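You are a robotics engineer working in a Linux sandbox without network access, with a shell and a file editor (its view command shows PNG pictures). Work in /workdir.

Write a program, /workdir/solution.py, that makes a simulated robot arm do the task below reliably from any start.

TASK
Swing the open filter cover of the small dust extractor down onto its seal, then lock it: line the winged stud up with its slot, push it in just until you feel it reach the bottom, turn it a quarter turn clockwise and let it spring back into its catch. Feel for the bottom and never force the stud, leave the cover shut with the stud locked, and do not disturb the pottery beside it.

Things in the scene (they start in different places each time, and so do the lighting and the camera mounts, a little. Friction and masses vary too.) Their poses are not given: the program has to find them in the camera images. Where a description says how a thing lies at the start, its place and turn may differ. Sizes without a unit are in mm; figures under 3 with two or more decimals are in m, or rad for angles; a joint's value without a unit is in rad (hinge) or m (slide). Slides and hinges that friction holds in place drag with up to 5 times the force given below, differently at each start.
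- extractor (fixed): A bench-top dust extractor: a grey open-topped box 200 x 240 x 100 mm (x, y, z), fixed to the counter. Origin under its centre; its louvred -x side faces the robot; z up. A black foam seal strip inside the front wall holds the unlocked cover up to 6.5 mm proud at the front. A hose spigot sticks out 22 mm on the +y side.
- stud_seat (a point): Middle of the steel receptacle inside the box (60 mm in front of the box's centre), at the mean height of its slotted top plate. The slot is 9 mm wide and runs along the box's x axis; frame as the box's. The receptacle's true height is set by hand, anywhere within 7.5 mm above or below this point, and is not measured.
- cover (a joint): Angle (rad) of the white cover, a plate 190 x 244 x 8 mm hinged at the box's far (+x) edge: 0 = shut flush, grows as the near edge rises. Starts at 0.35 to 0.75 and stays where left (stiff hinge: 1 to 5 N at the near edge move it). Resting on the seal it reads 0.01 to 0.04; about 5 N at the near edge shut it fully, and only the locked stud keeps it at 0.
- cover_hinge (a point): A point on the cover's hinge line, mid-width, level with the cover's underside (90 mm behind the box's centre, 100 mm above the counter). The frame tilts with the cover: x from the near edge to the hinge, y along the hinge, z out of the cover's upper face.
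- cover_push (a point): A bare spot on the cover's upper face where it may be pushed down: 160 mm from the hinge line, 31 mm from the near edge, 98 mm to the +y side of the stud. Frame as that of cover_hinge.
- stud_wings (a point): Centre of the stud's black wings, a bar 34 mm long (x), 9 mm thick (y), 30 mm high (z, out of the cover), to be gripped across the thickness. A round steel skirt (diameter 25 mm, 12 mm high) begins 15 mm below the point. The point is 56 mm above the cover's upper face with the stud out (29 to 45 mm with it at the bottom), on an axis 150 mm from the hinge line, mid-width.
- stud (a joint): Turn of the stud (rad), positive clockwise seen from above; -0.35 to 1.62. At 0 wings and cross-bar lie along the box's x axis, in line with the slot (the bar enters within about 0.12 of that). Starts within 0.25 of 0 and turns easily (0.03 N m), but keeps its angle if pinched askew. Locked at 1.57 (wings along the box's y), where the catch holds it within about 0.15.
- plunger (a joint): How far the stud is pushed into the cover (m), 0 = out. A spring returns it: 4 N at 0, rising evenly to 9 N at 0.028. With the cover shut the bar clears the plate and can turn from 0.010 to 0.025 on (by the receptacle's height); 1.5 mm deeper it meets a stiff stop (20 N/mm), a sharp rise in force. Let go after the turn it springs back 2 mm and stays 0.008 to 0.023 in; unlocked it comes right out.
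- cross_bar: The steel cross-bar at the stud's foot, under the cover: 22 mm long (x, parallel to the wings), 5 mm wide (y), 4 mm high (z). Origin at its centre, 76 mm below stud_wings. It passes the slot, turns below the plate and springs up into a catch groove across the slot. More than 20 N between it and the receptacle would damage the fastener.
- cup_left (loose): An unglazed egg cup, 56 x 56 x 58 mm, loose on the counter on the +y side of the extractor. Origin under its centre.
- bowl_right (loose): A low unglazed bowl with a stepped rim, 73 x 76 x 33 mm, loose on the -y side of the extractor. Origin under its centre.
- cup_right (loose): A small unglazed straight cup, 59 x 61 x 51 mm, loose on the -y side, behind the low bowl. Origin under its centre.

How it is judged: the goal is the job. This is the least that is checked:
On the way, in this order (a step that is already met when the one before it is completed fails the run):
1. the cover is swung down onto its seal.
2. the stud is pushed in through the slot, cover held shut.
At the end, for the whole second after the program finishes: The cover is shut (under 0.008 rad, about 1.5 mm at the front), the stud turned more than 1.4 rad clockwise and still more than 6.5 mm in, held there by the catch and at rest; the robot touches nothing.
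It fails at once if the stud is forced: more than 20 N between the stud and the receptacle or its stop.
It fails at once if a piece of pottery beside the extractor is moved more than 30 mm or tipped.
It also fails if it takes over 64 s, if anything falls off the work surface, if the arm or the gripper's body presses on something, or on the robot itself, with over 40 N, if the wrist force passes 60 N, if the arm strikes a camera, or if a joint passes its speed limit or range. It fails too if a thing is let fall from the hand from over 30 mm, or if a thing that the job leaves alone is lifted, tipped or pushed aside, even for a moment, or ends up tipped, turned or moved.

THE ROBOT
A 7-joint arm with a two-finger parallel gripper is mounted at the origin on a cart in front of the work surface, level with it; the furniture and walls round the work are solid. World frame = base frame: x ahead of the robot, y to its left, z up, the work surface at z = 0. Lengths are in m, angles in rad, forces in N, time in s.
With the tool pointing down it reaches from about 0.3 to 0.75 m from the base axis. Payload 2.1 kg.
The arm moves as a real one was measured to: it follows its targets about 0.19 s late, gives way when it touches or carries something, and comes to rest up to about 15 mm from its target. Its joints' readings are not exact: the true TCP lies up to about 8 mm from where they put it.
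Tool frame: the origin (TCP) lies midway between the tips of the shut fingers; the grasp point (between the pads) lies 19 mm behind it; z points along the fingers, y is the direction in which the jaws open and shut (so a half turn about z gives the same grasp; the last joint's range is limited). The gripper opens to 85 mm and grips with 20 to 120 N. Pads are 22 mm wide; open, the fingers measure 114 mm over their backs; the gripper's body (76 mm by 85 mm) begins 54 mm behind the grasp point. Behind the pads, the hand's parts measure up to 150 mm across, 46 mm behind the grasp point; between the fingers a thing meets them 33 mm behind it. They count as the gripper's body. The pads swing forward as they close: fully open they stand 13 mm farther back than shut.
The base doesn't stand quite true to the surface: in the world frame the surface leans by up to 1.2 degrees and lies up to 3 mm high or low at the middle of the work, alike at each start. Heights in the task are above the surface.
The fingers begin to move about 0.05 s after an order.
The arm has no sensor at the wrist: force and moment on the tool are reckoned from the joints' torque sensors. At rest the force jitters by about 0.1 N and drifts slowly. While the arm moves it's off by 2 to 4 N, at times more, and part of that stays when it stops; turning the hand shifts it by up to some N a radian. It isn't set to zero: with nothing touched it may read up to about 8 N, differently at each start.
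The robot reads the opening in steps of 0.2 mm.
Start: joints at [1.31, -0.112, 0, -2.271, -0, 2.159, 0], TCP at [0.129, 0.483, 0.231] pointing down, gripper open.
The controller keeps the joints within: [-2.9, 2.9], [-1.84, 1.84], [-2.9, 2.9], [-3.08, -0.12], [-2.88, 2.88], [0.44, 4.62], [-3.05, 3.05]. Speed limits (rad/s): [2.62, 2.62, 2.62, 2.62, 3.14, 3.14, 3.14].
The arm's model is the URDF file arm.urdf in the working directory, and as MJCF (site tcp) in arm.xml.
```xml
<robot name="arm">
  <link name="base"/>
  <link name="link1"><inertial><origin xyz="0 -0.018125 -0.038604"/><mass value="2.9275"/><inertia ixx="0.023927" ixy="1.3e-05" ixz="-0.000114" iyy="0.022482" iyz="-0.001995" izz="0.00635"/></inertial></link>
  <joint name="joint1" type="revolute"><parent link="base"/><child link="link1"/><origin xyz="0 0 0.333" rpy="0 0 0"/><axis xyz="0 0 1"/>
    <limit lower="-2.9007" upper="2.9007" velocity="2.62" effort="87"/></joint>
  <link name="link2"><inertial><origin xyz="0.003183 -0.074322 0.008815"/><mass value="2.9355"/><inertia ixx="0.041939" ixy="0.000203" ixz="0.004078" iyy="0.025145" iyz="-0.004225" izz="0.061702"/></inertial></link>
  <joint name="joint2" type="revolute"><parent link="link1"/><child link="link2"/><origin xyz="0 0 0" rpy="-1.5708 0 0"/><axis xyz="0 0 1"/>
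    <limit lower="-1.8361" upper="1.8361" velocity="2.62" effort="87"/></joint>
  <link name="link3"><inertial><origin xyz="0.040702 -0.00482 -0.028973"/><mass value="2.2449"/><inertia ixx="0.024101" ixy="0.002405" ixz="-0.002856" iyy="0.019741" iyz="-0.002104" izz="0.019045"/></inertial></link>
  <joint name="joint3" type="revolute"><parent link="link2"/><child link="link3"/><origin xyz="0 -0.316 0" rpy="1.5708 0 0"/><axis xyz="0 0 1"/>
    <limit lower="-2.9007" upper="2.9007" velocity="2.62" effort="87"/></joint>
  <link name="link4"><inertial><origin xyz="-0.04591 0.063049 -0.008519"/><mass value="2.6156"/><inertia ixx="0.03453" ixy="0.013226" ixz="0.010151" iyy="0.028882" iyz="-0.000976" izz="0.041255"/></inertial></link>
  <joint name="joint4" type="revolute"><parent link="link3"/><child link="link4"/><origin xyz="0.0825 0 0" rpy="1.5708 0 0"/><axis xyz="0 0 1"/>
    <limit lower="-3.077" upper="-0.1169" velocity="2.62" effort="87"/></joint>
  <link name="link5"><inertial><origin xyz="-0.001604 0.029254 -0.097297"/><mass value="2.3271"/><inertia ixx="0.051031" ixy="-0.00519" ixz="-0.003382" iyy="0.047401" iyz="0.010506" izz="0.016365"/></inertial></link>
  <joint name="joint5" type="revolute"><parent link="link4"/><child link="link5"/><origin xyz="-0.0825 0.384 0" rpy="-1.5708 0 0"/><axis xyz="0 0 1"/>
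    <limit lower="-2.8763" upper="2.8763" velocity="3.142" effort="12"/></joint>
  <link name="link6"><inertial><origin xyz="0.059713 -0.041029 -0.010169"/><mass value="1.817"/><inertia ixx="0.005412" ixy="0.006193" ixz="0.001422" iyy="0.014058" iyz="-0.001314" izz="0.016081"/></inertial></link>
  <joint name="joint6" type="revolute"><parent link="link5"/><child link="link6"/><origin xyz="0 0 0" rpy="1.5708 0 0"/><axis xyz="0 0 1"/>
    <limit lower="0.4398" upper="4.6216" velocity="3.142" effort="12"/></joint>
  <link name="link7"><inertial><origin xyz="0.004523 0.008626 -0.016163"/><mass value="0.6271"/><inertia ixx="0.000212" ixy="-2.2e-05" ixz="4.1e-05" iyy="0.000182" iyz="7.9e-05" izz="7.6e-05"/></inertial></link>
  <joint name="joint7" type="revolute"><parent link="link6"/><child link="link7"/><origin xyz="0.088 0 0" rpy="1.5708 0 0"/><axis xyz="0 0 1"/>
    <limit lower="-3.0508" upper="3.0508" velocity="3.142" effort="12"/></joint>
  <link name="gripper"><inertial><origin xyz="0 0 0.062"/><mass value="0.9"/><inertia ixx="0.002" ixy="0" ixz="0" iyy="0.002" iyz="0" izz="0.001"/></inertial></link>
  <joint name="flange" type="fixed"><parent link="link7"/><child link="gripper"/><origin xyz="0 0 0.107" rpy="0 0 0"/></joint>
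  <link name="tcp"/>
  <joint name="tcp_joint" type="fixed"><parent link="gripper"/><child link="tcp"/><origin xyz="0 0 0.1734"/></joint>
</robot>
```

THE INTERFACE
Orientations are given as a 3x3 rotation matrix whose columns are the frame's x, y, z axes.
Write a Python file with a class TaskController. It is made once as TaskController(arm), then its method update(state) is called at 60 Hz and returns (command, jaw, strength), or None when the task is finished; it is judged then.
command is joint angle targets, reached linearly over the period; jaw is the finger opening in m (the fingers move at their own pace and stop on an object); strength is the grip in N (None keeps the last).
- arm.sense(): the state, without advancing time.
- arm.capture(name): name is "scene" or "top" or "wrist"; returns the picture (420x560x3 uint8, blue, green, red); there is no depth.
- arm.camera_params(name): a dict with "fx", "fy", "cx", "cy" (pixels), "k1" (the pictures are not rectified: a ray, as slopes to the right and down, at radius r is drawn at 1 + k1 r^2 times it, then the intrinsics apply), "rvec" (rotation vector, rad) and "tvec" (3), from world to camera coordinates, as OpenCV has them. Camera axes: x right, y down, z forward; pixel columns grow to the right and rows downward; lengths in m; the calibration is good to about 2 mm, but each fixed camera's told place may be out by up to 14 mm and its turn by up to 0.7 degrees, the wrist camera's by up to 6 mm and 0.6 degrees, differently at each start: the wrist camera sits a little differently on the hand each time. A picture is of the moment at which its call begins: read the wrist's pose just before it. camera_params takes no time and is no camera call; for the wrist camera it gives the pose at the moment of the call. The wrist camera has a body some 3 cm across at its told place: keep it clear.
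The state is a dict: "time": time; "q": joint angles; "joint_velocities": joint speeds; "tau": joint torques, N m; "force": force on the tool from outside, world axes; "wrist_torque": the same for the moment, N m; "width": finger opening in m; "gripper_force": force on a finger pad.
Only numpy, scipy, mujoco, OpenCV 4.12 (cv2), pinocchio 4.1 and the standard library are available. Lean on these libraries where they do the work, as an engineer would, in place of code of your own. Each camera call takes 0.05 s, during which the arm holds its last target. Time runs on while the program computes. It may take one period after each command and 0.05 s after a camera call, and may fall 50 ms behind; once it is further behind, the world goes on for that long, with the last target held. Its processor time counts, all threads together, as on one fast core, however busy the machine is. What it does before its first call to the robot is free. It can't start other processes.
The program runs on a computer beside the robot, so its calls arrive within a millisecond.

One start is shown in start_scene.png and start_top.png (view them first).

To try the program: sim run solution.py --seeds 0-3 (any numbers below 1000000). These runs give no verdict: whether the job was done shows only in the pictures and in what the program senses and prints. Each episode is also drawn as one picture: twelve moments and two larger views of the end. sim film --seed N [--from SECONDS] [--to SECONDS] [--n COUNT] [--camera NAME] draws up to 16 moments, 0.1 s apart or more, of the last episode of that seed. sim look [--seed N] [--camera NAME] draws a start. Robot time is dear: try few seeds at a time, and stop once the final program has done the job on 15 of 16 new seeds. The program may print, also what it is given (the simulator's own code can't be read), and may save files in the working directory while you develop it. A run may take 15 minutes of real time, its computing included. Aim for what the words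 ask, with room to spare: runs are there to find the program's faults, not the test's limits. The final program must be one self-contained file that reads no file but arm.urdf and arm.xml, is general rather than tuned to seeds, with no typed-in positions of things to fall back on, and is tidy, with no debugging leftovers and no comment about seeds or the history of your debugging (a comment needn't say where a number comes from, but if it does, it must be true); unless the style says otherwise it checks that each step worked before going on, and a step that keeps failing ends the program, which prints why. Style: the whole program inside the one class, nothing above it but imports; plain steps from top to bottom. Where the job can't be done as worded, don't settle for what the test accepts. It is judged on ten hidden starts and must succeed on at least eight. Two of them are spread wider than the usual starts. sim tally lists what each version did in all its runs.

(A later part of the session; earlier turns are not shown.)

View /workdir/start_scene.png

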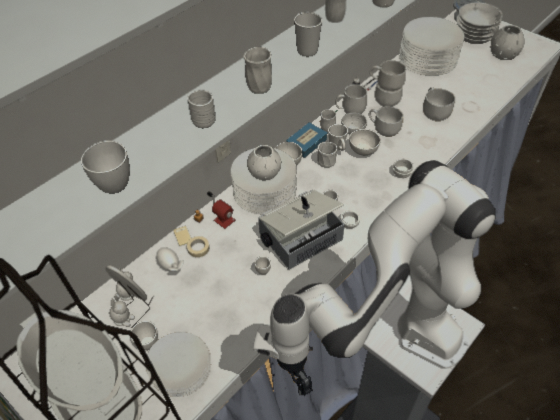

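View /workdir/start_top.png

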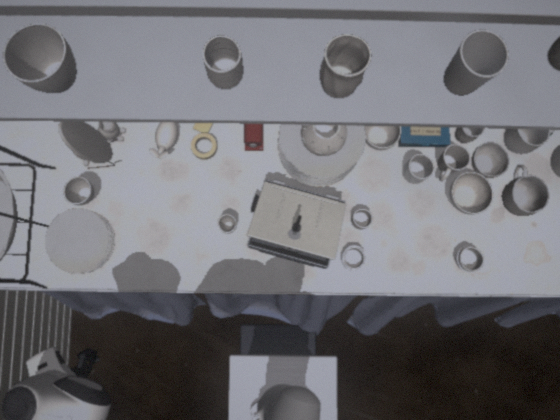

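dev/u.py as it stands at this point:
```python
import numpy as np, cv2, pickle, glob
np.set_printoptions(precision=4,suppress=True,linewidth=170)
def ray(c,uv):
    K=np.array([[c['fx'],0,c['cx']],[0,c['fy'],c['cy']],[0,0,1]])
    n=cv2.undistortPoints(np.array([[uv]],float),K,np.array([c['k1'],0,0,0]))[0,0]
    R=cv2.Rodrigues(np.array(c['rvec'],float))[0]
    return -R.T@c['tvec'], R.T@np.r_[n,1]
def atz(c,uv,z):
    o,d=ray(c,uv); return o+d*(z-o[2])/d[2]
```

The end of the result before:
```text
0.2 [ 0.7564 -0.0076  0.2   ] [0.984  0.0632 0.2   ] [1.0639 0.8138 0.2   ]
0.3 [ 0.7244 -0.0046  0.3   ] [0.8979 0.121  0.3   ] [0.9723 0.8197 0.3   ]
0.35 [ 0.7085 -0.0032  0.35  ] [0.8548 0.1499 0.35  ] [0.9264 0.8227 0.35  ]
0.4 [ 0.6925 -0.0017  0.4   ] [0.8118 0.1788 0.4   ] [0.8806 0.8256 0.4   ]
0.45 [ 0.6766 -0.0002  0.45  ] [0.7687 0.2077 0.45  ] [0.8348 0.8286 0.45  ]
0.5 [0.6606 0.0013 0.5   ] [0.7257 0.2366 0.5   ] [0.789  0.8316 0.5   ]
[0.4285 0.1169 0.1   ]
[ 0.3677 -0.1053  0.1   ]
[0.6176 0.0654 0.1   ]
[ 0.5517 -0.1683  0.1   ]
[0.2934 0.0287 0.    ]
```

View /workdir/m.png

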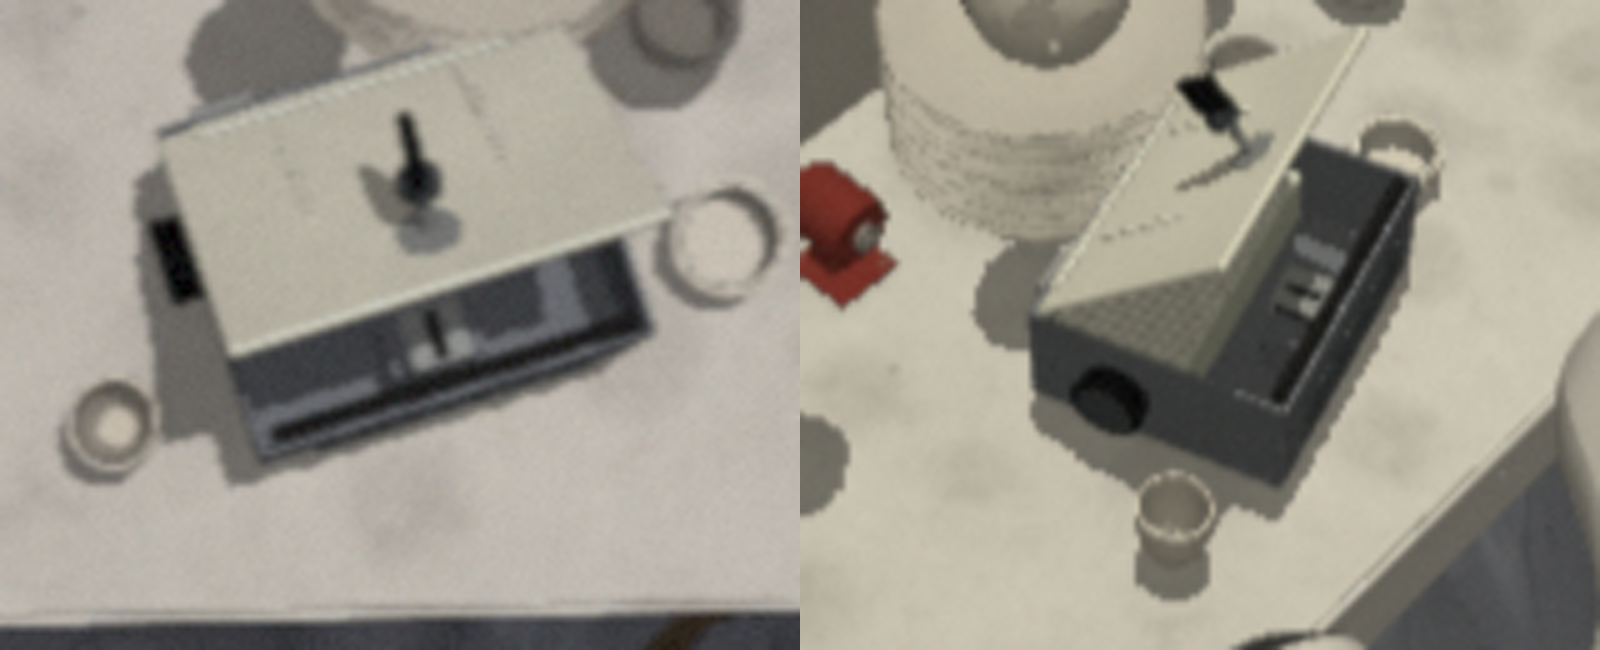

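```bash
cd /workdir/dev; python3 -c "
from u import *
d=pickle.load(open(sorted(glob.glob('../data/p0*'))[0],'rb'))
im=d['scene'][0].copy(); c=d['scene'][1]
K=np.array([[c['fx'],0,c['cx']],[0,c['fy'],c['cy']],[0,0,1]])
im=cv2.resize(im,None,fx=2,fy=2)
for z,col in ((0.3,(255,0,0)),(0.4,(0,255,0)),(0.5,(0,0,255)),(0.6,(0,255,255))):
  P=np.array([atz(d['top'][1],(u,119+ (290-u)*0.02),z) for u in range(0,560,20)])
  for p in cv2.projectPoints(P,c['rvec'],c['tvec'],K,np.array([c['k1'],0,0,0]))[0][:,0]: cv2.circle(im,tuple(int(v) for v in p*2),2,col,-1)
t=cv2.resize(d['top'][0],None,fx=2,fy=2)
for u in range(0,560,20): cv2.circle(t,(2*u,int(2*(119+(290-u)*0.02))),2,(0,0,255),-1)
cv2.imwrite('../m.png',np.hstack([im,t]))
"
```

View /workdir/m.png

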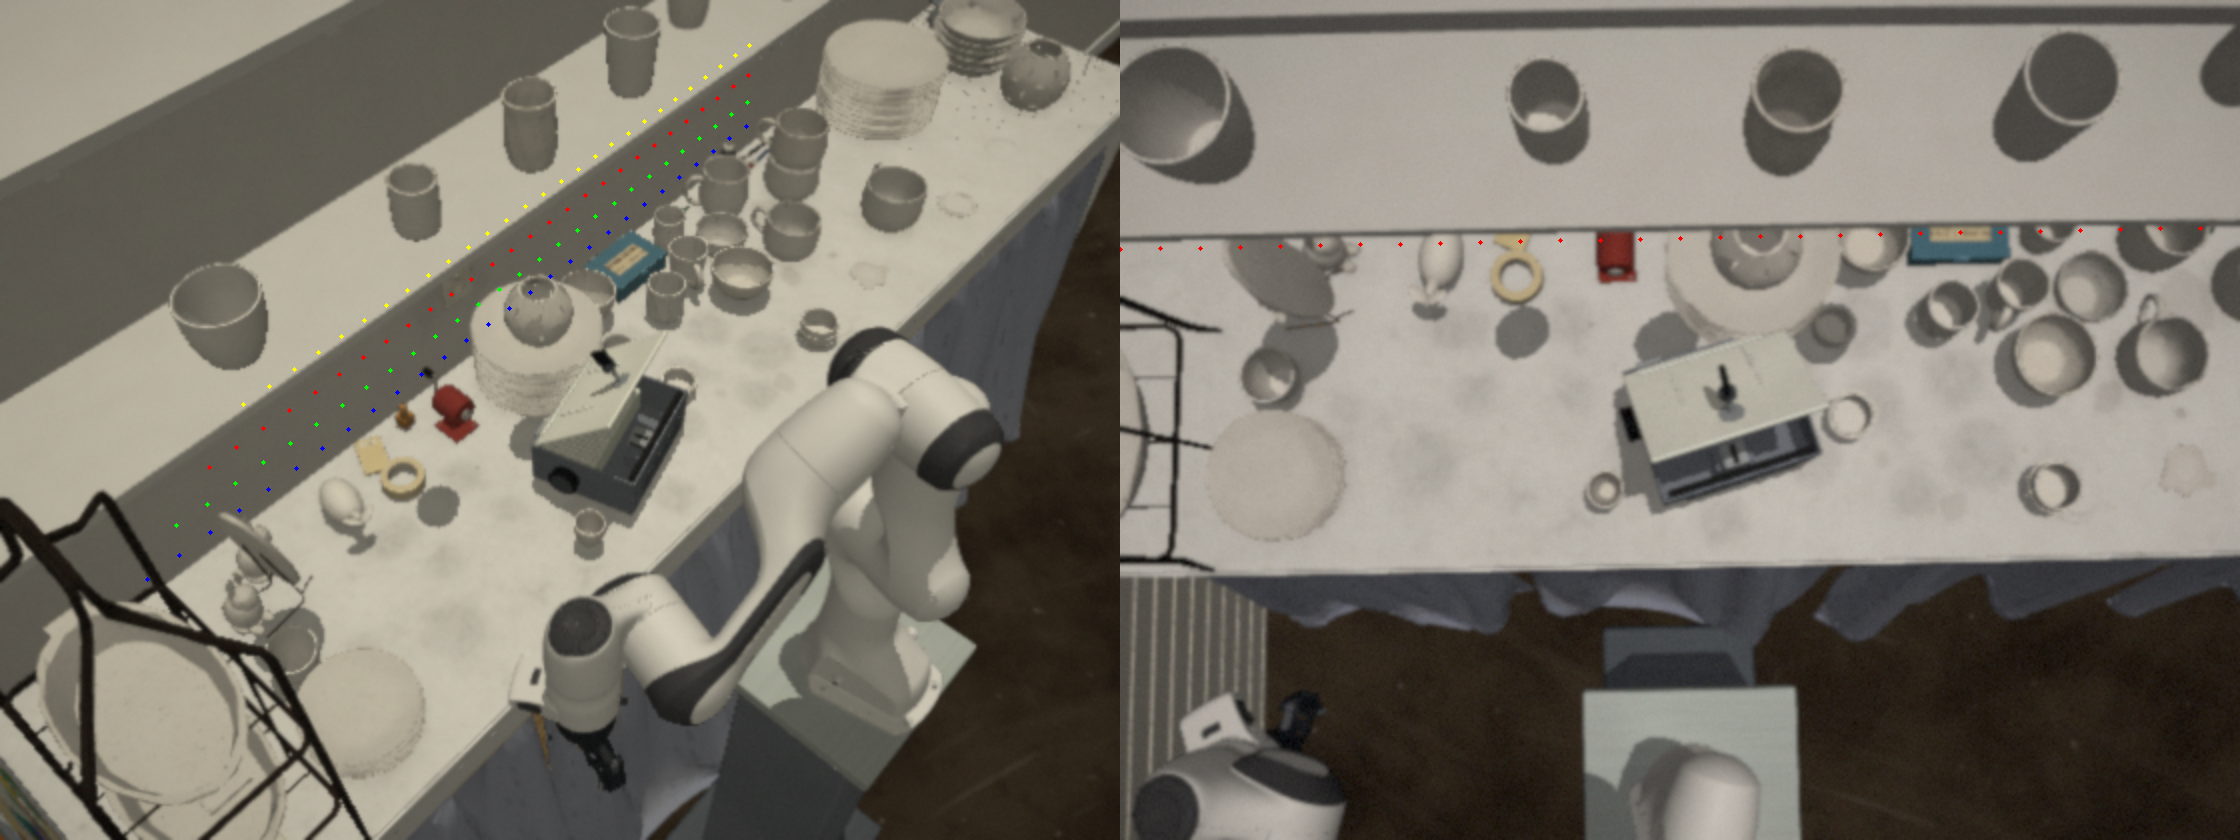

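```bash
cd /workdir; for s in $(seq 10 33); do f=$(sim look --seed $s --camera top | cut -d' ' -f2); mv $f data/top_$s.png; done
cat > dev/coarse.py <<'E'
from u import *
from scipy import ndimage
from scipy.spatial.transform import Rotation as Rot
def project(c,P):
    q=P@cv2.Rodrigues(np.array(c['rvec'],float))[0].T+c['tvec']
    n=q[...,:2]/q[...,2:]
    n=n*(1+c['k1']*(n**2).sum(-1,keepdims=True))
    return n*[c['fx'],c['fy']]+[c['cx'],c['cy']]
def on_cover(P,a):
    return Rot.from_rotvec([0,a,0]).apply(P)+[0.09,0,0.1]
def grid(x,y,z): return np.array(np.meshgrid(x,y,z)).reshape(3,-1).T
def coarse(im,c):
    g=cv2.GaussianBlur(im.max(2).astype(np.float32),(0,0),0.8)
    around=cv2.morphologyEx(g,cv2.MORPH_CLOSE,np.ones((15,15)))
    ratio=g/(around+10)
    lab,n=ndimage.label((ratio<0.4)&(around>0.6*np.median(g)))
    best=[]
    ys=np.linspace(-.1,.1,9)
    for v,u in ndimage.center_of_mass(lab>0,lab,range(1,n+1)):
        o,d=ray(c,(u,v))
        p=atz(c,(u,v),0.22)
        if not 0.25<np.hypot(*p[:2])<0.8: continue
        yaws=np.arange(-0.8,0.8,0.03); Rs=Rot.from_euler('z',yaws).as_matrix()
        b=(-9,)
        for a in np.arange(0.25,0.9,0.03):
            w=on_cover([-.15,0,.06],a)
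            org=atz(c,(u,v),w[2])-Rs@w
            def val(P):
                uv=project(c,np.einsum('kij,nj->kni',Rs,P)+org[:,None])
                return np.log(10+ndimage.map_coordinates(g,[uv[...,1],uv[...,0]],order=1,mode='nearest'))
            plate=val(on_cover(grid([-.18,-.13,-.08,-.03],[-.11,-.07,.07,.11],[.008]),a))
            lip=val(on_cover(grid([-.182],ys,[.008]),a))
            gap=val(on_cover(grid([-.199],ys,[.0]),a))
            rim=val(grid([-.09],ys,[.1]))
            out=val(grid([-.118],ys,[0.0]))
            wing=val(on_cover(grid([-.158,-.15,-.142],[0],[.064]),a))
            s=np.minimum(lip.mean(1),out.mean(1))-(gap.mean(1)+rim.mean(1))/2
            s=np.minimum(s,plate.mean(1)-wing.mean(1))-plate.std(1)
            k=s.argmax()
            if s[k]>b[0]: b=(s[k],org[k,0],org[k,1],yaws[k],a)
        best.append(b)
    return sorted(best,reverse=True)
def draw(im,c,x,y,yaw,a,k=1,z=0):
    R=Rot.from_euler('z',yaw).as_matrix()
    for P in (np.array([[-.1,-.12,.1],[-.1,.12,.1],[.1,.12,.1],[.1,-.12,.1]]),on_cover([[-.191,-.122,.008],[-.191,.122,.008],[0,.122,.008],[0,-.122,.008]],a)):
        cv2.polylines(im,[np.int32((project(c,P@R.T+[x,y,z])+.5)*k)],True,(0,0,255))
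if __name__=='__main__':
    import time
    c=pickle.load(open(sorted(glob.glob('../data/p0*'))[0],'rb'))['top'][1]
    T=[]
    for f in sorted(glob.glob('../data/top_*')):
        im=cv2.imread(f); t=time.time(); b=coarse(im,c); print(f,np.array(b[0]),round(b[1][0],2),len(b),round(time.time()-t,2))
        draw(im,c,*b[0][1:]); T.append(im[130:310,180:410])
    cv2.imwrite('../m.png',cv2.resize(np.vstack([np.hstack(T[i:i+6]) for i in range(0,24,6)]),None,fx=1.4,fy=1.4))
E
cd dev; python3 coarse.py
```

View /workdir/m.png

```text
../data/top_10.png [ 0.6521  0.544  -0.0423 -0.2     0.52  ] 0.19 8 0.14
../data/top_11.png [ 0.981   0.4624 -0.0327 -0.29    0.4   ] 0.2 13 0.22
../data/top_12.png [ 1.2175  0.5422  0.2008 -0.2     0.43  ] 0.05 23 0.37
../data/top_13.png [ 0.3268  0.4424  0.1396 -0.14    0.37  ] 0.21 11 0.19
../data/top_14.png [ 0.9235  0.5181 -0.0276  0.22    0.58  ] 0.24 11 0.19
../data/top_15.png [ 0.5927  0.4871  0.1734 -0.11    0.52  ] 0.08 17 0.28
../data/top_16.png [ 0.98    0.4937 -0.1153  0.1     0.55  ] 0.38 25 0.4
../data/top_17.png [ 0.9524  0.5422 -0.0789 -0.08    0.4   ] 0.16 19 0.31
../data/top_18.png [ 0.86    0.4806  0.0579 -0.14    0.7   ] 0.29 10 0.17
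../data/top_19.png [ 0.8249  0.4939  0.1749 -0.11    0.46  ] 0.17 16 0.26
../data/top_20.png [ 0.9826  0.5115 -0.0233 -0.17    0.46  ] 0.38 8 0.14
../data/top_21.png [ 0.6667  0.498   0.0804 -0.26    0.58  ] -0.01 21 0.35
../data/top_22.png [ 1.1793  0.4794 -0.1308  0.1     0.49  ] 0.2 24 0.4
../data/top_23.png [ 0.7734  0.4516  0.1684 -0.02    0.58  ] -0.08 10 0.17
../data/top_24.png [ 0.8682  0.4817 -0.134  -0.05    0.52  ] 0.43 27 0.45
../data/top_25.png [ 0.4335  0.4612 -0.1816 -0.14    0.34  ] 0.13 7 0.13
../data/top_26.png [ 0.5727  0.4502 -0.0577 -0.02    0.64  ] 0.32 16 0.26
../data/top_27.png [0.9517 0.5045 0.0409 0.04   0.64  ] 0.17 22 0.35
../data/top_28.png [ 1.1704  0.5259  0.2184 -0.08    0.34  ] 0.25 21 0.32
../data/top_29.png [ 1.2316  0.4959  0.0311 -0.32    0.37  ] 0.4 16 0.26
../data/top_30.png [ 0.6674  0.4602 -0.0867 -0.2     0.64  ] 0.31 24 0.4
../data/top_31.png [ 0.6334  0.5366 -0.0876 -0.05    0.58  ] 0.4 31 0.51
../data/top_32.png [ 0.7597  0.5126  0.1268 -0.35    0.61  ] 0.06 25 0.41
../data/top_33.png [ 0.8443  0.4608 -0.0878 -0.02    0.55  ] 0.22 20 0.33
```

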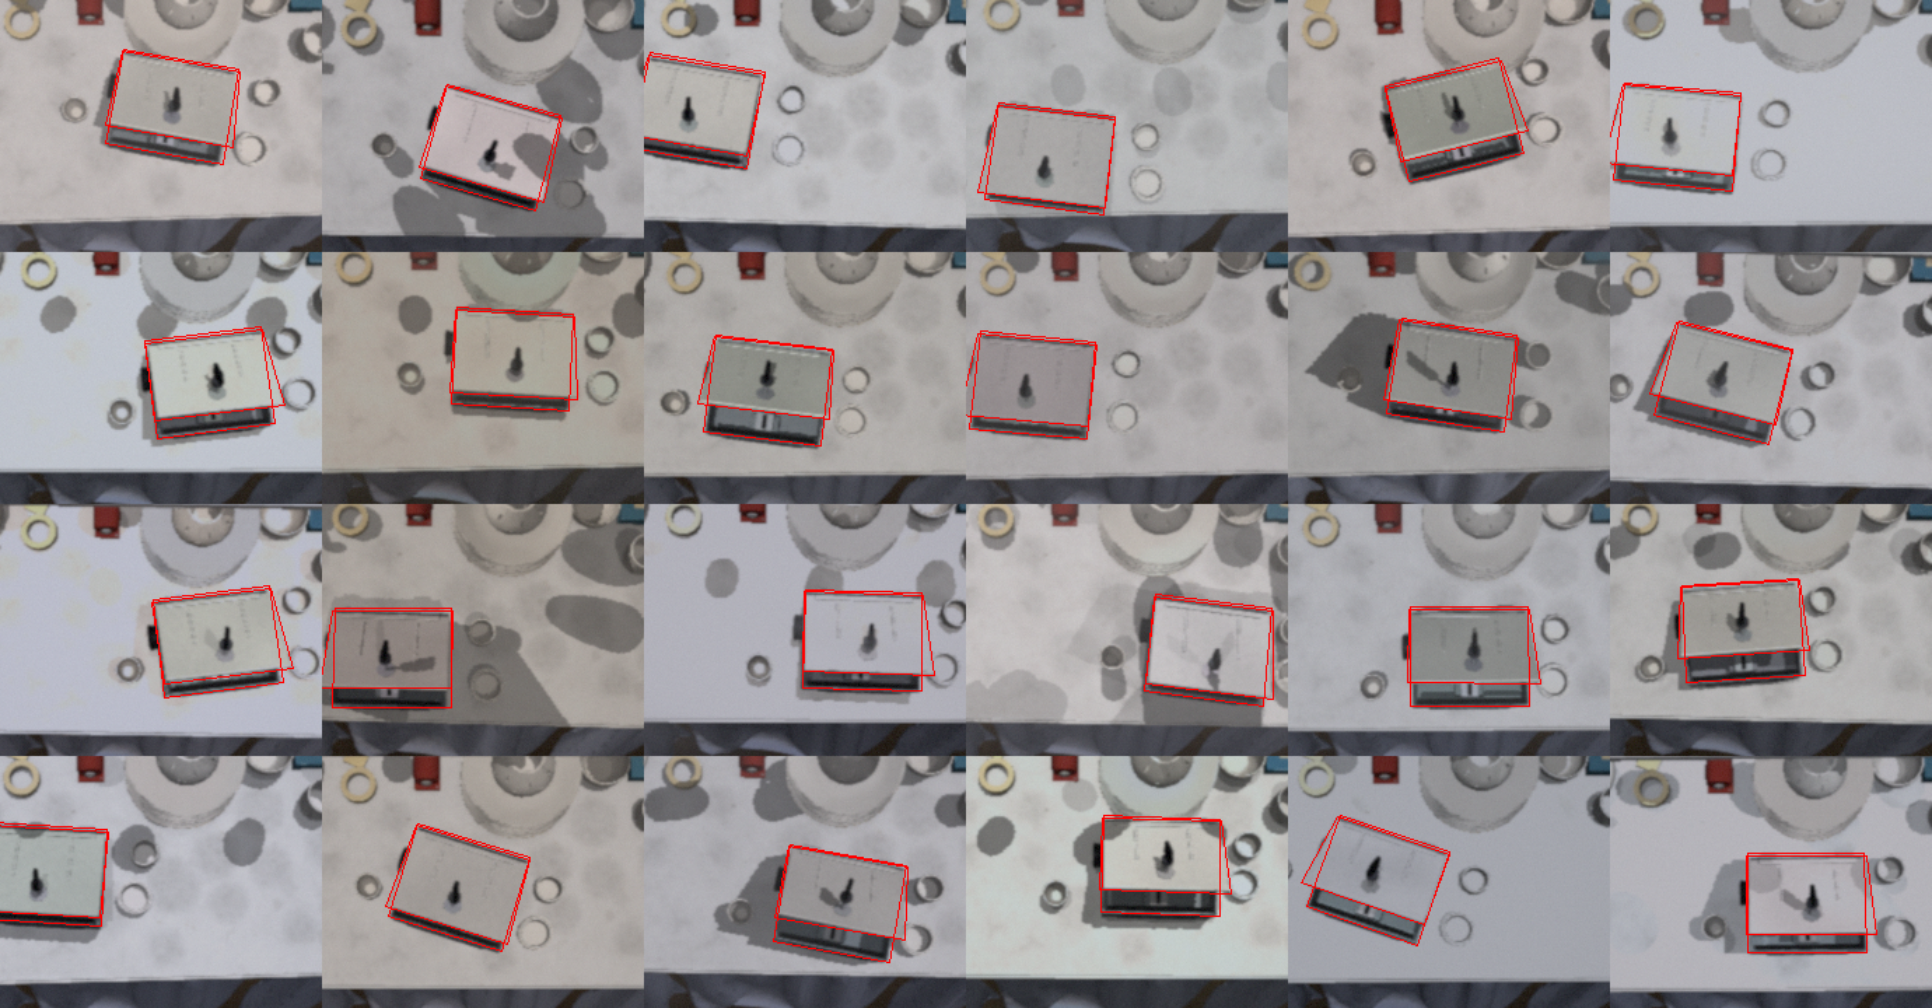

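```bash
cd /workdir; cat > dev/p1.py <<'E'
import numpy as np, cv2, mujoco, pickle, time
from scipy import ndimage
from scipy.spatial.transform import Rotation as Rot
E
sed -n '/^def ray/,$p' dev/u.py >> dev/p1.py; sed -n '/^def project/,/^def draw/p' dev/coarse.py | head -n -1 >> dev/p1.py
cat >> dev/p1.py <<'E'
class TaskController:
    def __init__(s, arm):
        s.arm=arm; s.m=mujoco.MjModel.from_xml_path('arm.xml'); s.d=mujoco.MjData(s.m)
        s.g=s.run(); s.log=[]; s.pics=[]; s.jaw=0.085; s.tag=''
    def fk(s,q):
        s.d.qpos[:]=q; mujoco.mj_kinematics(s.m,s.d); return s.d.site_xpos[0].copy(), s.d.site_xmat[0].reshape(3,3).copy()
    def ik(s,p,R,q):
        q=q.copy(); J=np.zeros((6,7))
        for i in range(3):
            p0,R0=s.fk(q); mujoco.mj_comPos(s.m,s.d); mujoco.mj_jacSite(s.m,s.d,J[:3],J[3:],0)
            e=np.r_[p-p0,Rot.from_matrix(R@R0.T).as_rotvec(),-q[2]]
            q+=np.linalg.solve(np.vstack([J,np.eye(7)[2]]),e)
        return q
    def update(s,st):
        s.st=st
        try: next(s.g)
        except StopIteration:
            pickle.dump((s.log,s.pics),open('data/p1_%.3f_%.3f.pkl'%s.b[1:3],'wb')); return None
        s.log.append(dict(st,cmd=s.q.copy(),p=s.fk(st['q'])[0],pc=s.fk(s.q)[0],tag=s.tag))
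        return s.q,s.jaw,40
    def wait(s,T):
        for i in range(int(T*60)): yield
    def move(s,p,R,T,lin=False):
        p0,R0=s.fk(s.q); rv=Rot.from_matrix(R@R0.T).as_rotvec(); n=int(T*60)
        for i in range(1,n+1):
            u=i/n; u=u if lin else u**3*(10-15*u+6*u*u)
            s.q=s.ik(p0+(p-p0)*u,Rot.from_rotvec(rv*u).as_matrix()@R0,s.q); yield
    def snap(s,n='wrist'):
        st=s.arm.sense(); c=s.arm.camera_params(n); s.pics.append(dict(im=s.arm.capture(n),c=c,pose=s.fk(st['q']),w=st['width'],n=n,b=s.b)); 
    def run(s):
        s.q=np.array(s.st['q']); s.b=b=coarse(s.arm.capture('top'),s.arm.camera_params('top'))[0]; print(b)
        s.snap('top'); s.snap('scene')
        Rb=Rot.from_euler('z',b[3]).as_matrix(); o=np.array([b[1],b[2],0])
        D=lambda yaw=0,lean=0: Rb@Rot.from_euler('z',yaw).as_matrix()@Rot.from_euler('y',-lean).as_matrix()@np.diag([1.,-1,-1])
        p=o+Rb@[-.08,0,.34]
        qq=s.q.copy()
        for k in range(1,21):
            p0,R0=s.fk(s.q); qq=s.ik(p0+(p-p0)*k/20,Rot.from_rotvec(Rot.from_matrix(D(0,.2)@R0.T).as_rotvec()*k/20).as_matrix()@R0,qq)
        q0=s.q.copy(); s.tag='go'
        for i in range(1,181):
            u=i/180; s.q=q0+(qq-q0)*u**3*(10-15*u+6*u*u); yield
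        yield from s.wait(1); s.snap()
        s.tag='v2'; yield from s.move(o+Rb@[-.13,0,.27],D(0,.35),1.5); yield from s.wait(1); s.snap()
        s.tag='v3'; yield from s.move(o+Rb@[-.06,0,.31],D(),1.5); yield from s.wait(1); s.snap()
        s.jaw=0; yield from s.wait(1); s.snap()
        p=o+Rb@[-.1,0,.35]
        s.tag='up'; yield from s.move(p,D(),1.5); yield from s.wait(1)
        s.tag='d10'; yield from s.move(p-[0,0,.04],D(),4,True); yield from s.wait(1)
        s.tag='up'; yield from s.move(p,D(),1); yield from s.wait(1)
        s.tag='d5'; yield from s.move(p-[0,0,.03],D(),6,True); yield from s.wait(1)
        s.jaw=0.04
        s.tag='turn'; yield from s.move(p-[0,0,.03],D(-1.57),2.5); yield from s.wait(1); s.snap()
E
cat > dev/plot.py <<'E'
import numpy as np, cv2
def plot(t,panels,f,tags=None,W=1700,H=230):
    out=[]
    for name,Y in panels:
        Y=np.array(Y,float).reshape(len(t),-1); im=np.full((H,W,3),255,np.uint8); lo,hi=Y.min(),Y.max()+1e-9
        X=lambda t_:60+(t_-t[0])/(t[-1]-t[0])*(W-70); V=lambda y:H-15-(y-lo)/(hi-lo)*(H-30)
        stp=10**np.floor(np.log10((hi-lo)/3)); stp*=1 if (hi-lo)/stp<9 else 2 if (hi-lo)/stp<18 else 5
        for y in np.arange(np.ceil(lo/stp)*stp,hi,stp):
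            cv2.line(im,(60,int(V(y))),(W,int(V(y))),(225,)*3); cv2.putText(im,'%.4g'%round(y,6),(2,int(V(y))+4),0,.4,(0,0,0))
        for x in range(int(t[0])+1,int(t[-1])+1):
            cv2.line(im,(int(X(x)),0),(int(X(x)),H),(235,)*3); cv2.putText(im,str(x),(int(X(x)),H-2),0,.35,(0,0,0))
        if tags:
            for i in range(1,len(t)):
                if tags[i]!=tags[i-1]: cv2.line(im,(int(X(t[i])),0),(int(X(t[i])),H),(150,)*3); cv2.putText(im,tags[i],(int(X(t[i])),24),0,.4,(120,0,120))
        for k in range(Y.shape[1]): cv2.polylines(im,[np.int32(np.c_[X(t),V(Y[:,k])])],False,[(0,0,255),(0,160,0),(255,0,0),(0,0,0),(200,0,200),(0,180,180),(180,180,0)][k],1,cv2.LINE_AA)
        cv2.putText(im,name,(70,12),0,.5,(0,0,0)); out.append(im)
    cv2.imwrite(f,np.vstack(out))
E
sim run dev/p1.py --seeds 13-14; cd dev; python3 -c "
from u import *; from plot import plot
T=[]
for i,f in enumerate(sorted(glob.glob('../data/p1*'))):
  L,P=pickle.load(open(f,'rb')); A=lambda k:np.array([l[k] for l in L])
  plot(A('time'),[('err mm',np.clip(1e3*(A('p')-A('pc')),-20,20)),('z',np.clip(np.c_[A('p')[:,2],A('pc')[:,2]],.29,1)),('F',A('force')),('M',A('wrist_torque')),('dq',np.clip(A('q')-A('cmd'),-.04,.04))],'../p%d.png'%i,list(A('tag')))
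  T.append(np.hstack([p['im'] for p in P[2:6]]))
cv2.imwrite('../m.png',np.vstack(T))
"
```

View /workdir/m.png

View /workdir/p0.png

View /workdir/p1.png

```text
seed 13: ran (31.85 s, 0.15 s of it while the program computed)
  peaks (forces smoothed over 0.04 s; joint_speed as a share of its limit): {'wrist_N': 0.73, 'joint_speed': 0.37}
  printed:
    (np.float32(0.3250095), np.float64(0.46437737132256474), np.float64(0.14847989075330617), np.float64(-0.13999999999999946), np.float64(0.3700000000000001))
seed 14: ran (31.86 s, 0.16 s of it while the program computed)
  peaks (forces smoothed over 0.04 s; joint_speed as a share of its limit): {'wrist_N': 0.75, 'joint_speed': 0.37}
  printed:
    (np.float32(0.9171681), np.float64(0.5593426160894827), np.float64(-0.02059116493801219), np.float64(0.22000000000000086), np.float64(0.5500000000000003))
seed 13 drawn, picture: /workdir/pics/film_4_13.png
seed 14 drawn, picture: /workdir/pics/film_4_14.png
2 run
```

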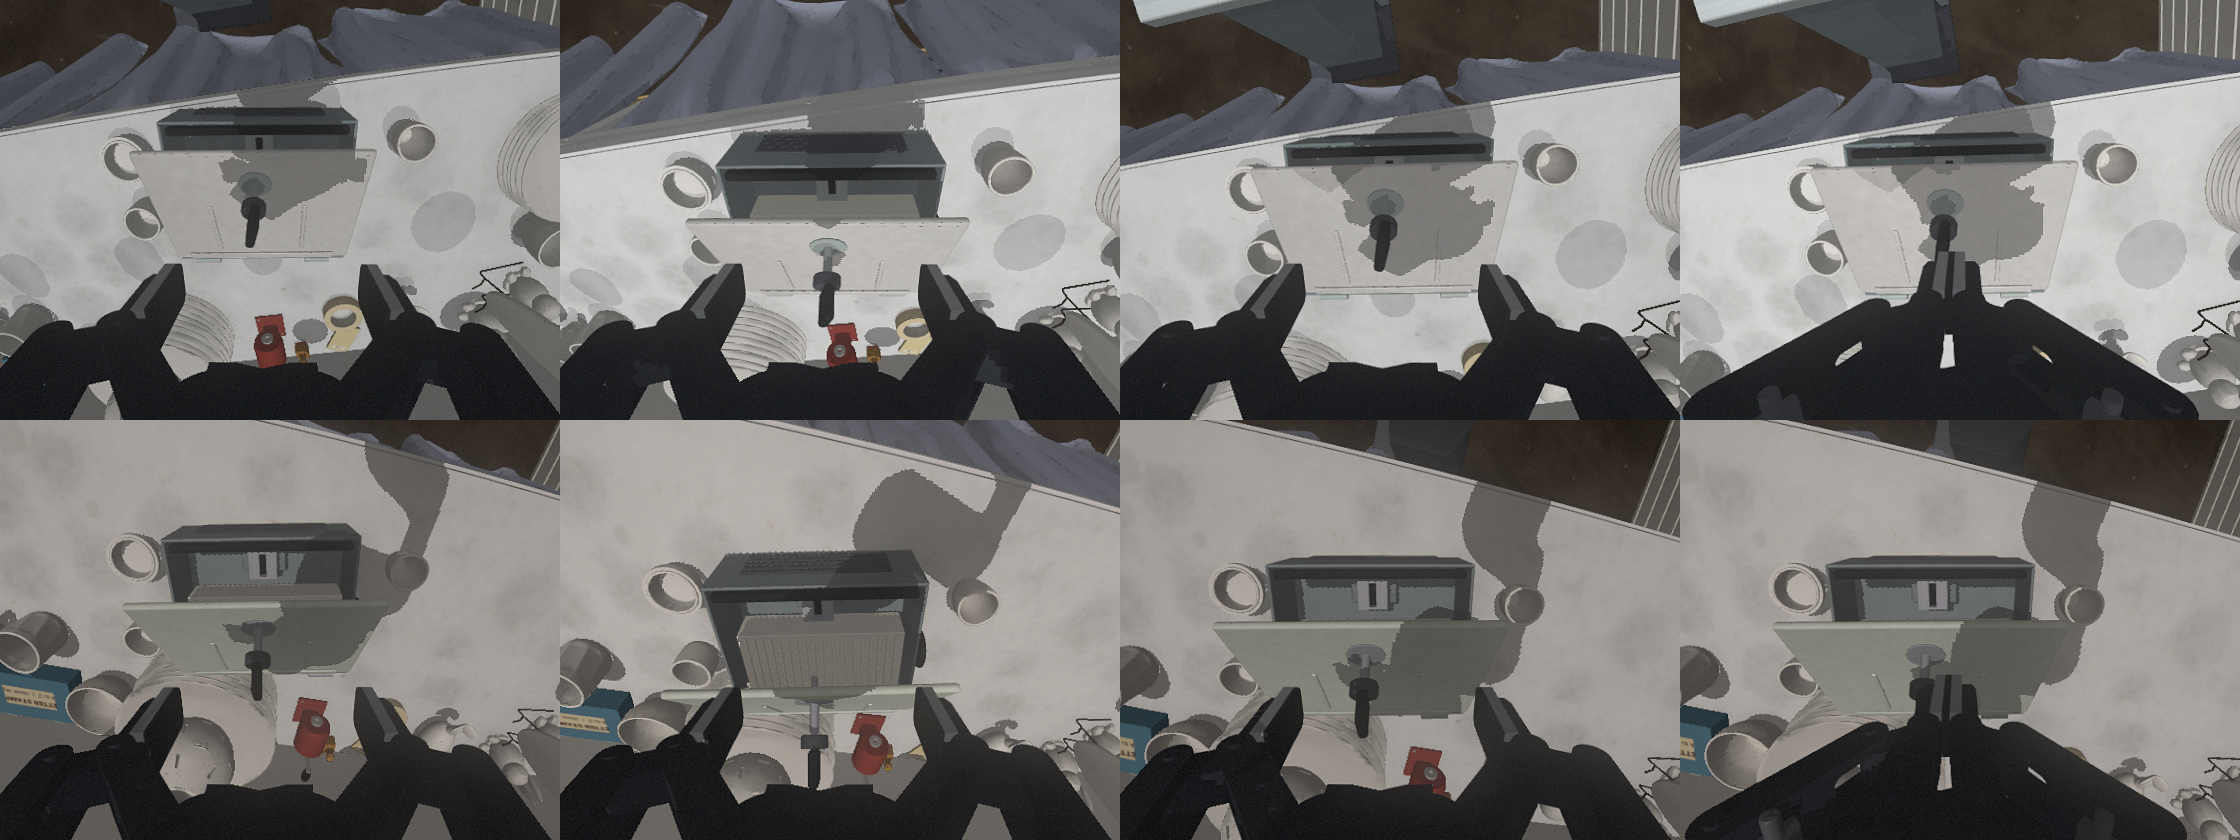

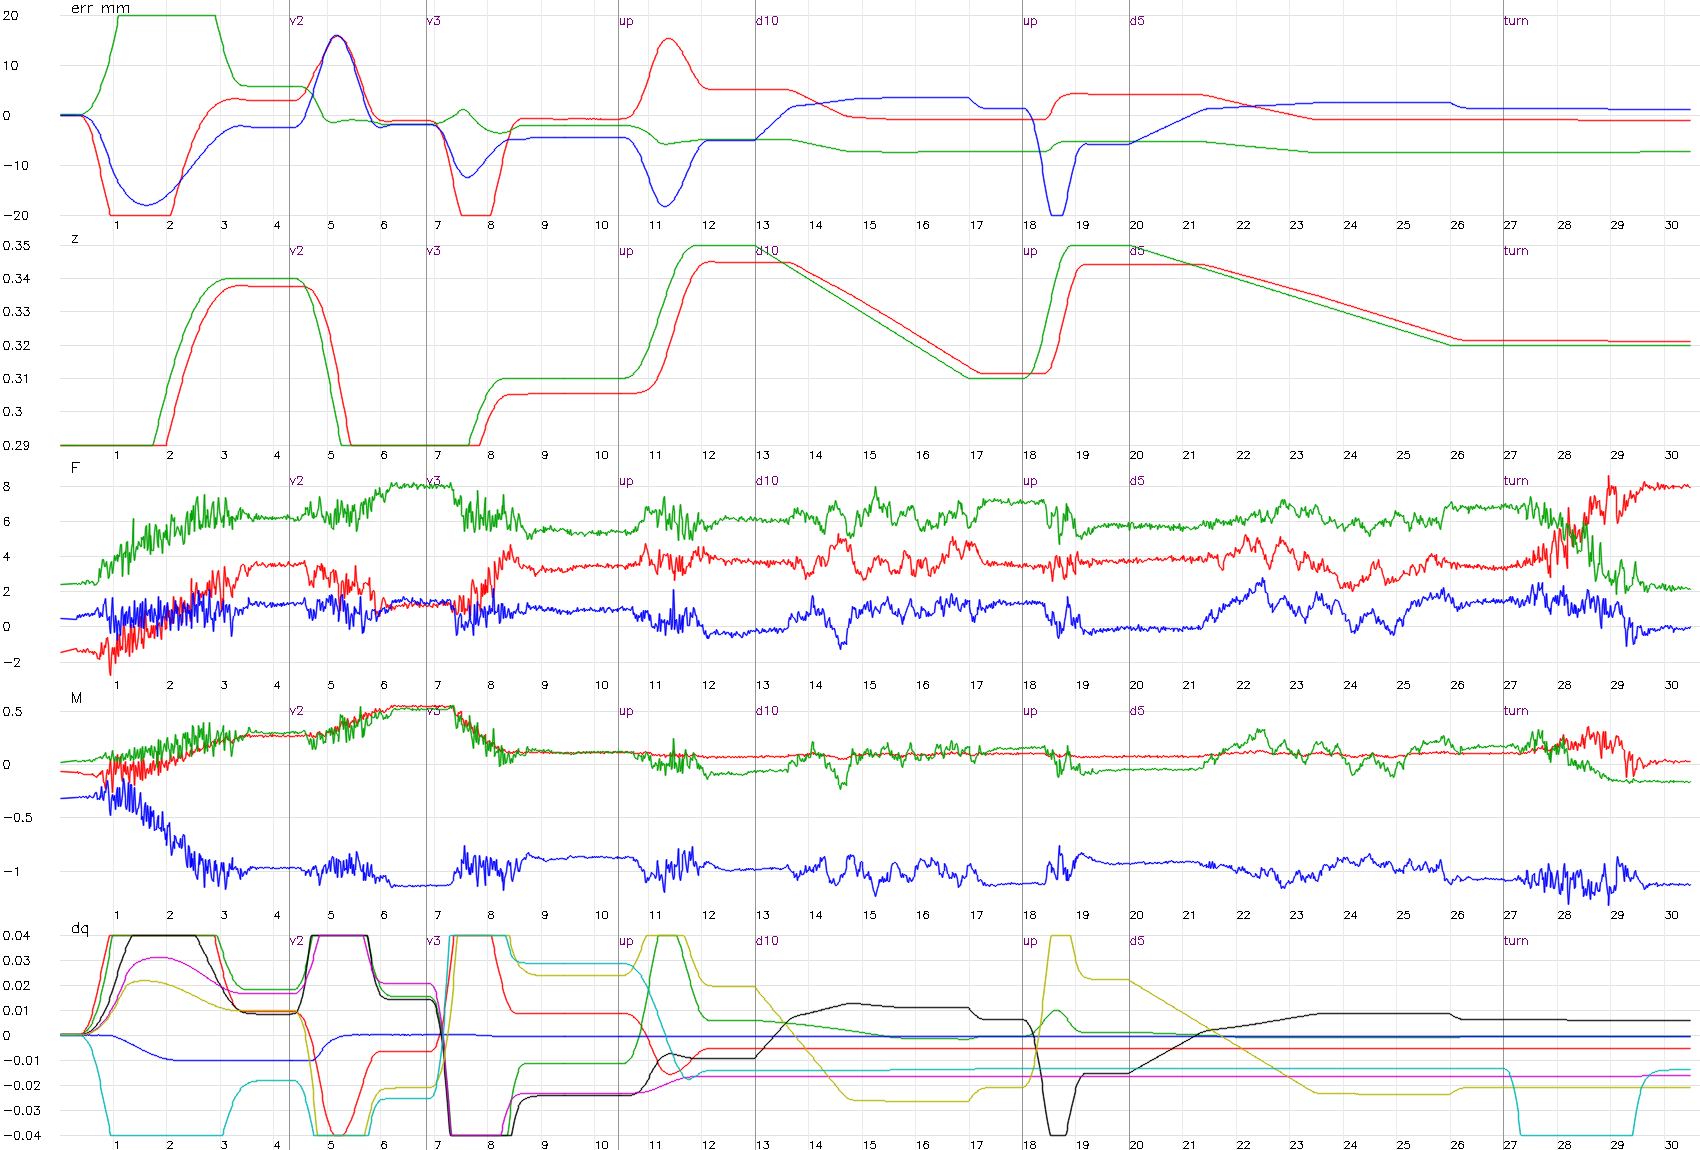

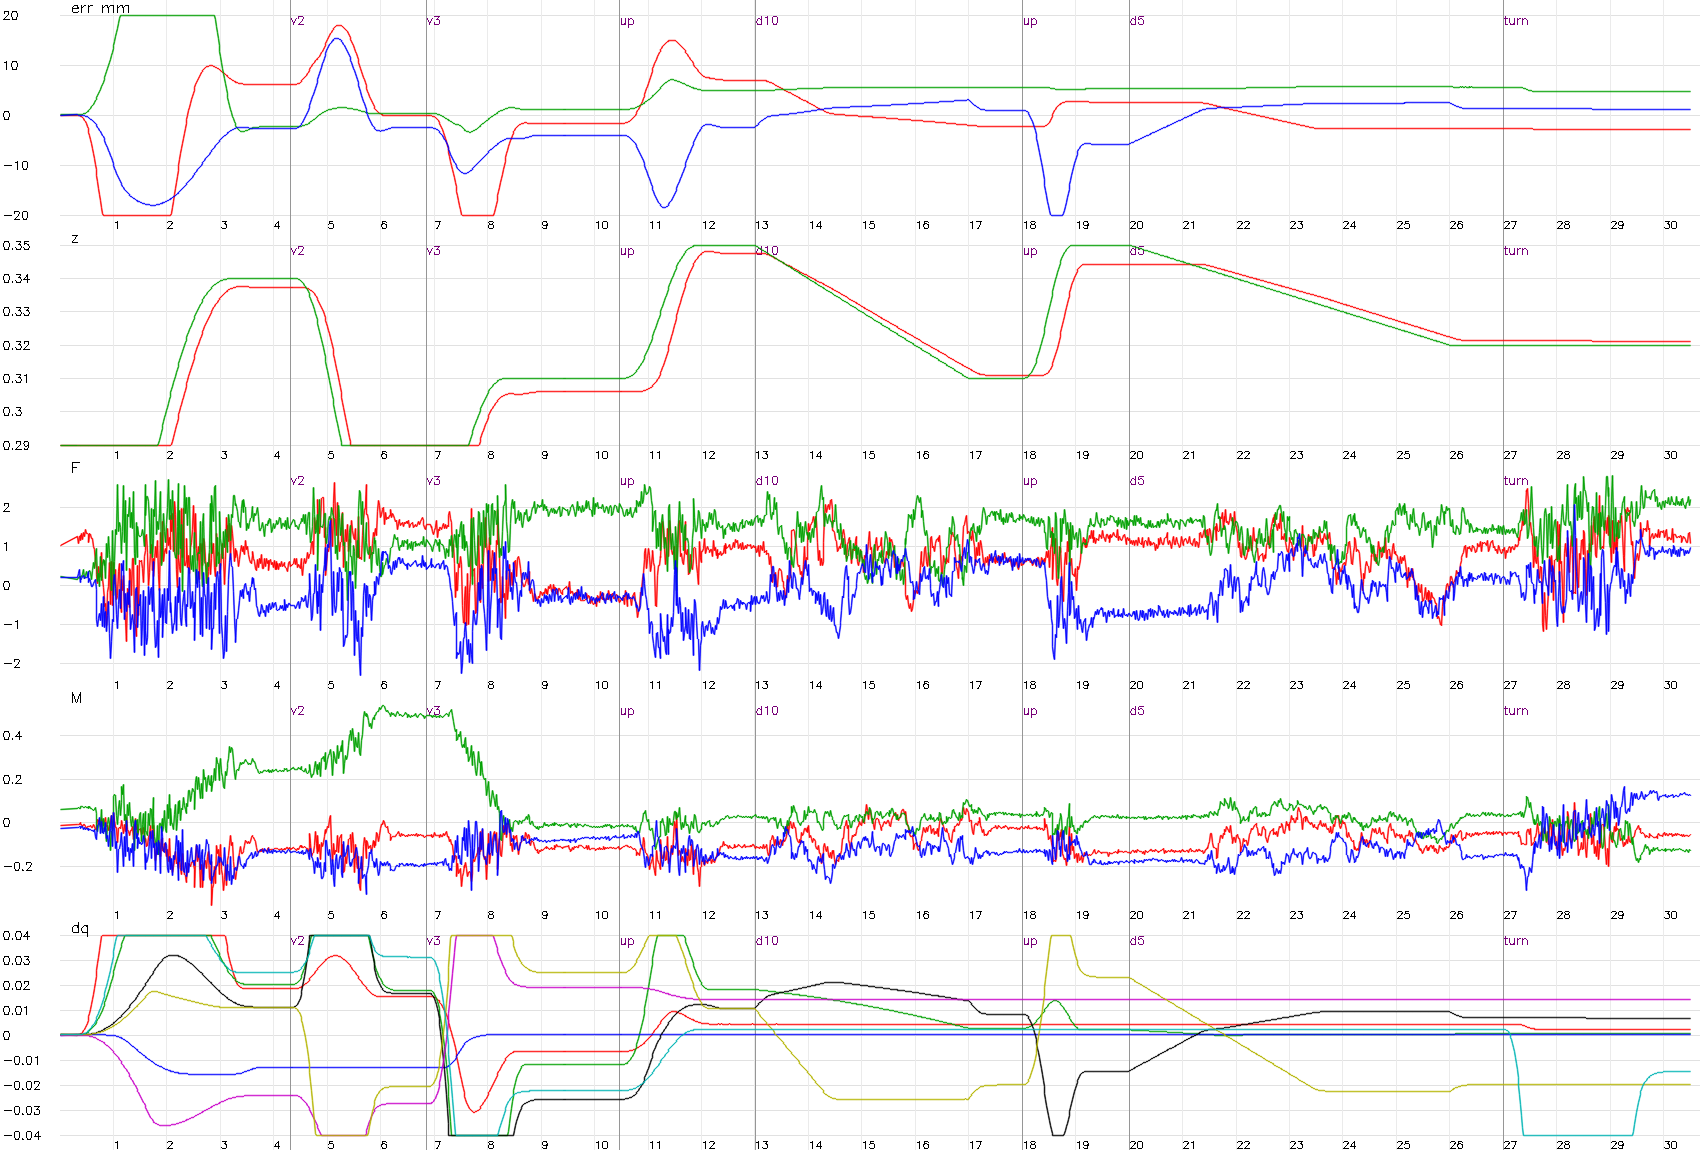

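```bash
cd /workdir/dev; cat > ident.py <<'E'
from u import *
import mujoco
from scipy.optimize import least_squares
m=mujoco.MjModel.from_xml_path('../arm.xml'); m.opt.gravity[:]=0; m.opt.timestep=1/480; m.opt.noslip_iterations=0
m.dof_solimp[:,:2]=0.9999; m.dof_solref[:,0]=0.005
d=mujoco.MjData(m); J=np.zeros((6,7))
Kq=np.array([40,30,50,25,35,25,10.]);Dq=np.array([4,6,5,5,3,2,1.])
def gains(x):
    mujoco.mj_jacSite(m,d,J[:3],J[3:],0)
    return np.diag(Kq)*x[0]+J.T@np.diag([x[1]]*3+[x[2]]*3)@J, np.diag(Dq)*x[3]+J.T@np.diag([x[4]]*3+[x[5]]*3)@J
def sim(x,t,C,q0):
    m.dof_frictionloss[:]=np.abs(x[7:14]); d.qpos[:]=q0; d.qvel[:]=0; mujoco.mj_forward(m,d); Q=[]
    tt=np.arange(len(t)*8)/480+t[0]-x[6]
    U=np.array([np.interp(tt,t+1/60,C[:,j]) for j in range(7)]).T
    for i in range(len(t)):
        Q.append(d.qpos.copy()); K,D=gains(x)
        for k in range(8):
            d.qfrc_applied[:]=K@(U[i*8+k]-d.qpos)-D@d.qvel; mujoco.mj_step(m,d)
    return np.array(Q)
if __name__=='__main__':
  for f in sorted(glob.glob('../data/p1*')):
    L,P=pickle.load(open(f,'rb')); A=lambda k:np.array([l[k] for l in L])
    t=A('time'); T=np.arange(t[0],20,1/60); I=lambda Y:np.array([np.interp(T,t,Y[:,j]) for j in range(7)]).T
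    C=I(A('cmd')); Q=I(A('q'))
    x0=np.array([1,400,15,1,37,2,.08,1,1,1,1,.7,.7,.4]); 
    r=least_squares(lambda y:(sim(np.r_[1,y],T,C,Q[0])-Q).ravel(),x0[1:],x_scale=x0[1:],diff_step=1e-2,max_nfev=14)
    print(r.x,np.sqrt((r.fun**2).mean()))
E
time python3 ident.py
```

```text
[225.7225   3.7187   1.1105  30.4321   0.5917   0.054    0.7337   0.5334   0.4819   0.5591   0.8763   0.6621   0.3445] 0.003528782279937318
[378.7957  43.5328   1.1001  42.1368   5.1129   0.0651   0.9191   0.9178 -60.6713   0.5906   1.4203   0.9147   0.2391] 0.0037871294859918494

real	0m32.393s
user	0m38.351s
sys	0m0.095s
```

```bash
cd /workdir/dev; cat > id2.py <<'E'
from u import *
import ident; from ident import *
from multiprocessing import Pool
D=[]
for f in sorted(glob.glob('../data/p1*')):
    L,P=pickle.load(open(f,'rb')); A=lambda k:np.array([l[k] for l in L])
    t=A('time'); T=np.arange(t[0],20,1/60); I=lambda Y:np.array([np.interp(T,t,Y[:,j]) for j in range(7)]).T
    D.append((T,I(A('cmd')),I(A('q'))))
x0=np.array([400,15,37,2,.06,.8,.7,.6,.6,.9,.7,.3,4,6,5,5,3,2,1.])
def res(y):
    x=x0*np.exp(y); ident.Dq[:]=x[12:]
    return np.concatenate([(sim(np.r_[1,x[:2],1,x[2:12]],T,C,Q[0])-Q).ravel() for T,C,Q in D]+[y*.02])
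with Pool(4) as p:
    def jac(y):
        R=p.map(res,[y]+[y+.03*e for e in np.eye(len(y))]); return (np.array(R[1:])-R[0]).T/.03
    r=least_squares(res,x0*0,jac,max_nfev=15)
print(x0*np.exp(r.x),np.sqrt((r.fun**2).mean())); np.save('fit.npy',x0*np.exp(r.x))
from plot import plot
T,C,Q=D[0]; e=r.fun[:Q.size].reshape(Q.shape); plot(T,[('res',e),('meas',np.clip(Q-C,-.04,.04)),('sim',np.clip(Q+e-C,-.04,.04))],'../m.png')
E
time OMP_NUM_THREADS=1 python3 id2.py
```

View /workdir/m.png

```text
[237.4061  14.0599  24.7297   2.0182   0.0471   0.6426   0.7006   0.4077   0.6186   0.9983   0.6882   0.2796   6.2155   6.8828   5.9839   4.94     3.5121   3.5283
   1.6342] 0.0027153392577447862

real	0m15.381s
user	0m41.247s
sys	0m0.157s
```

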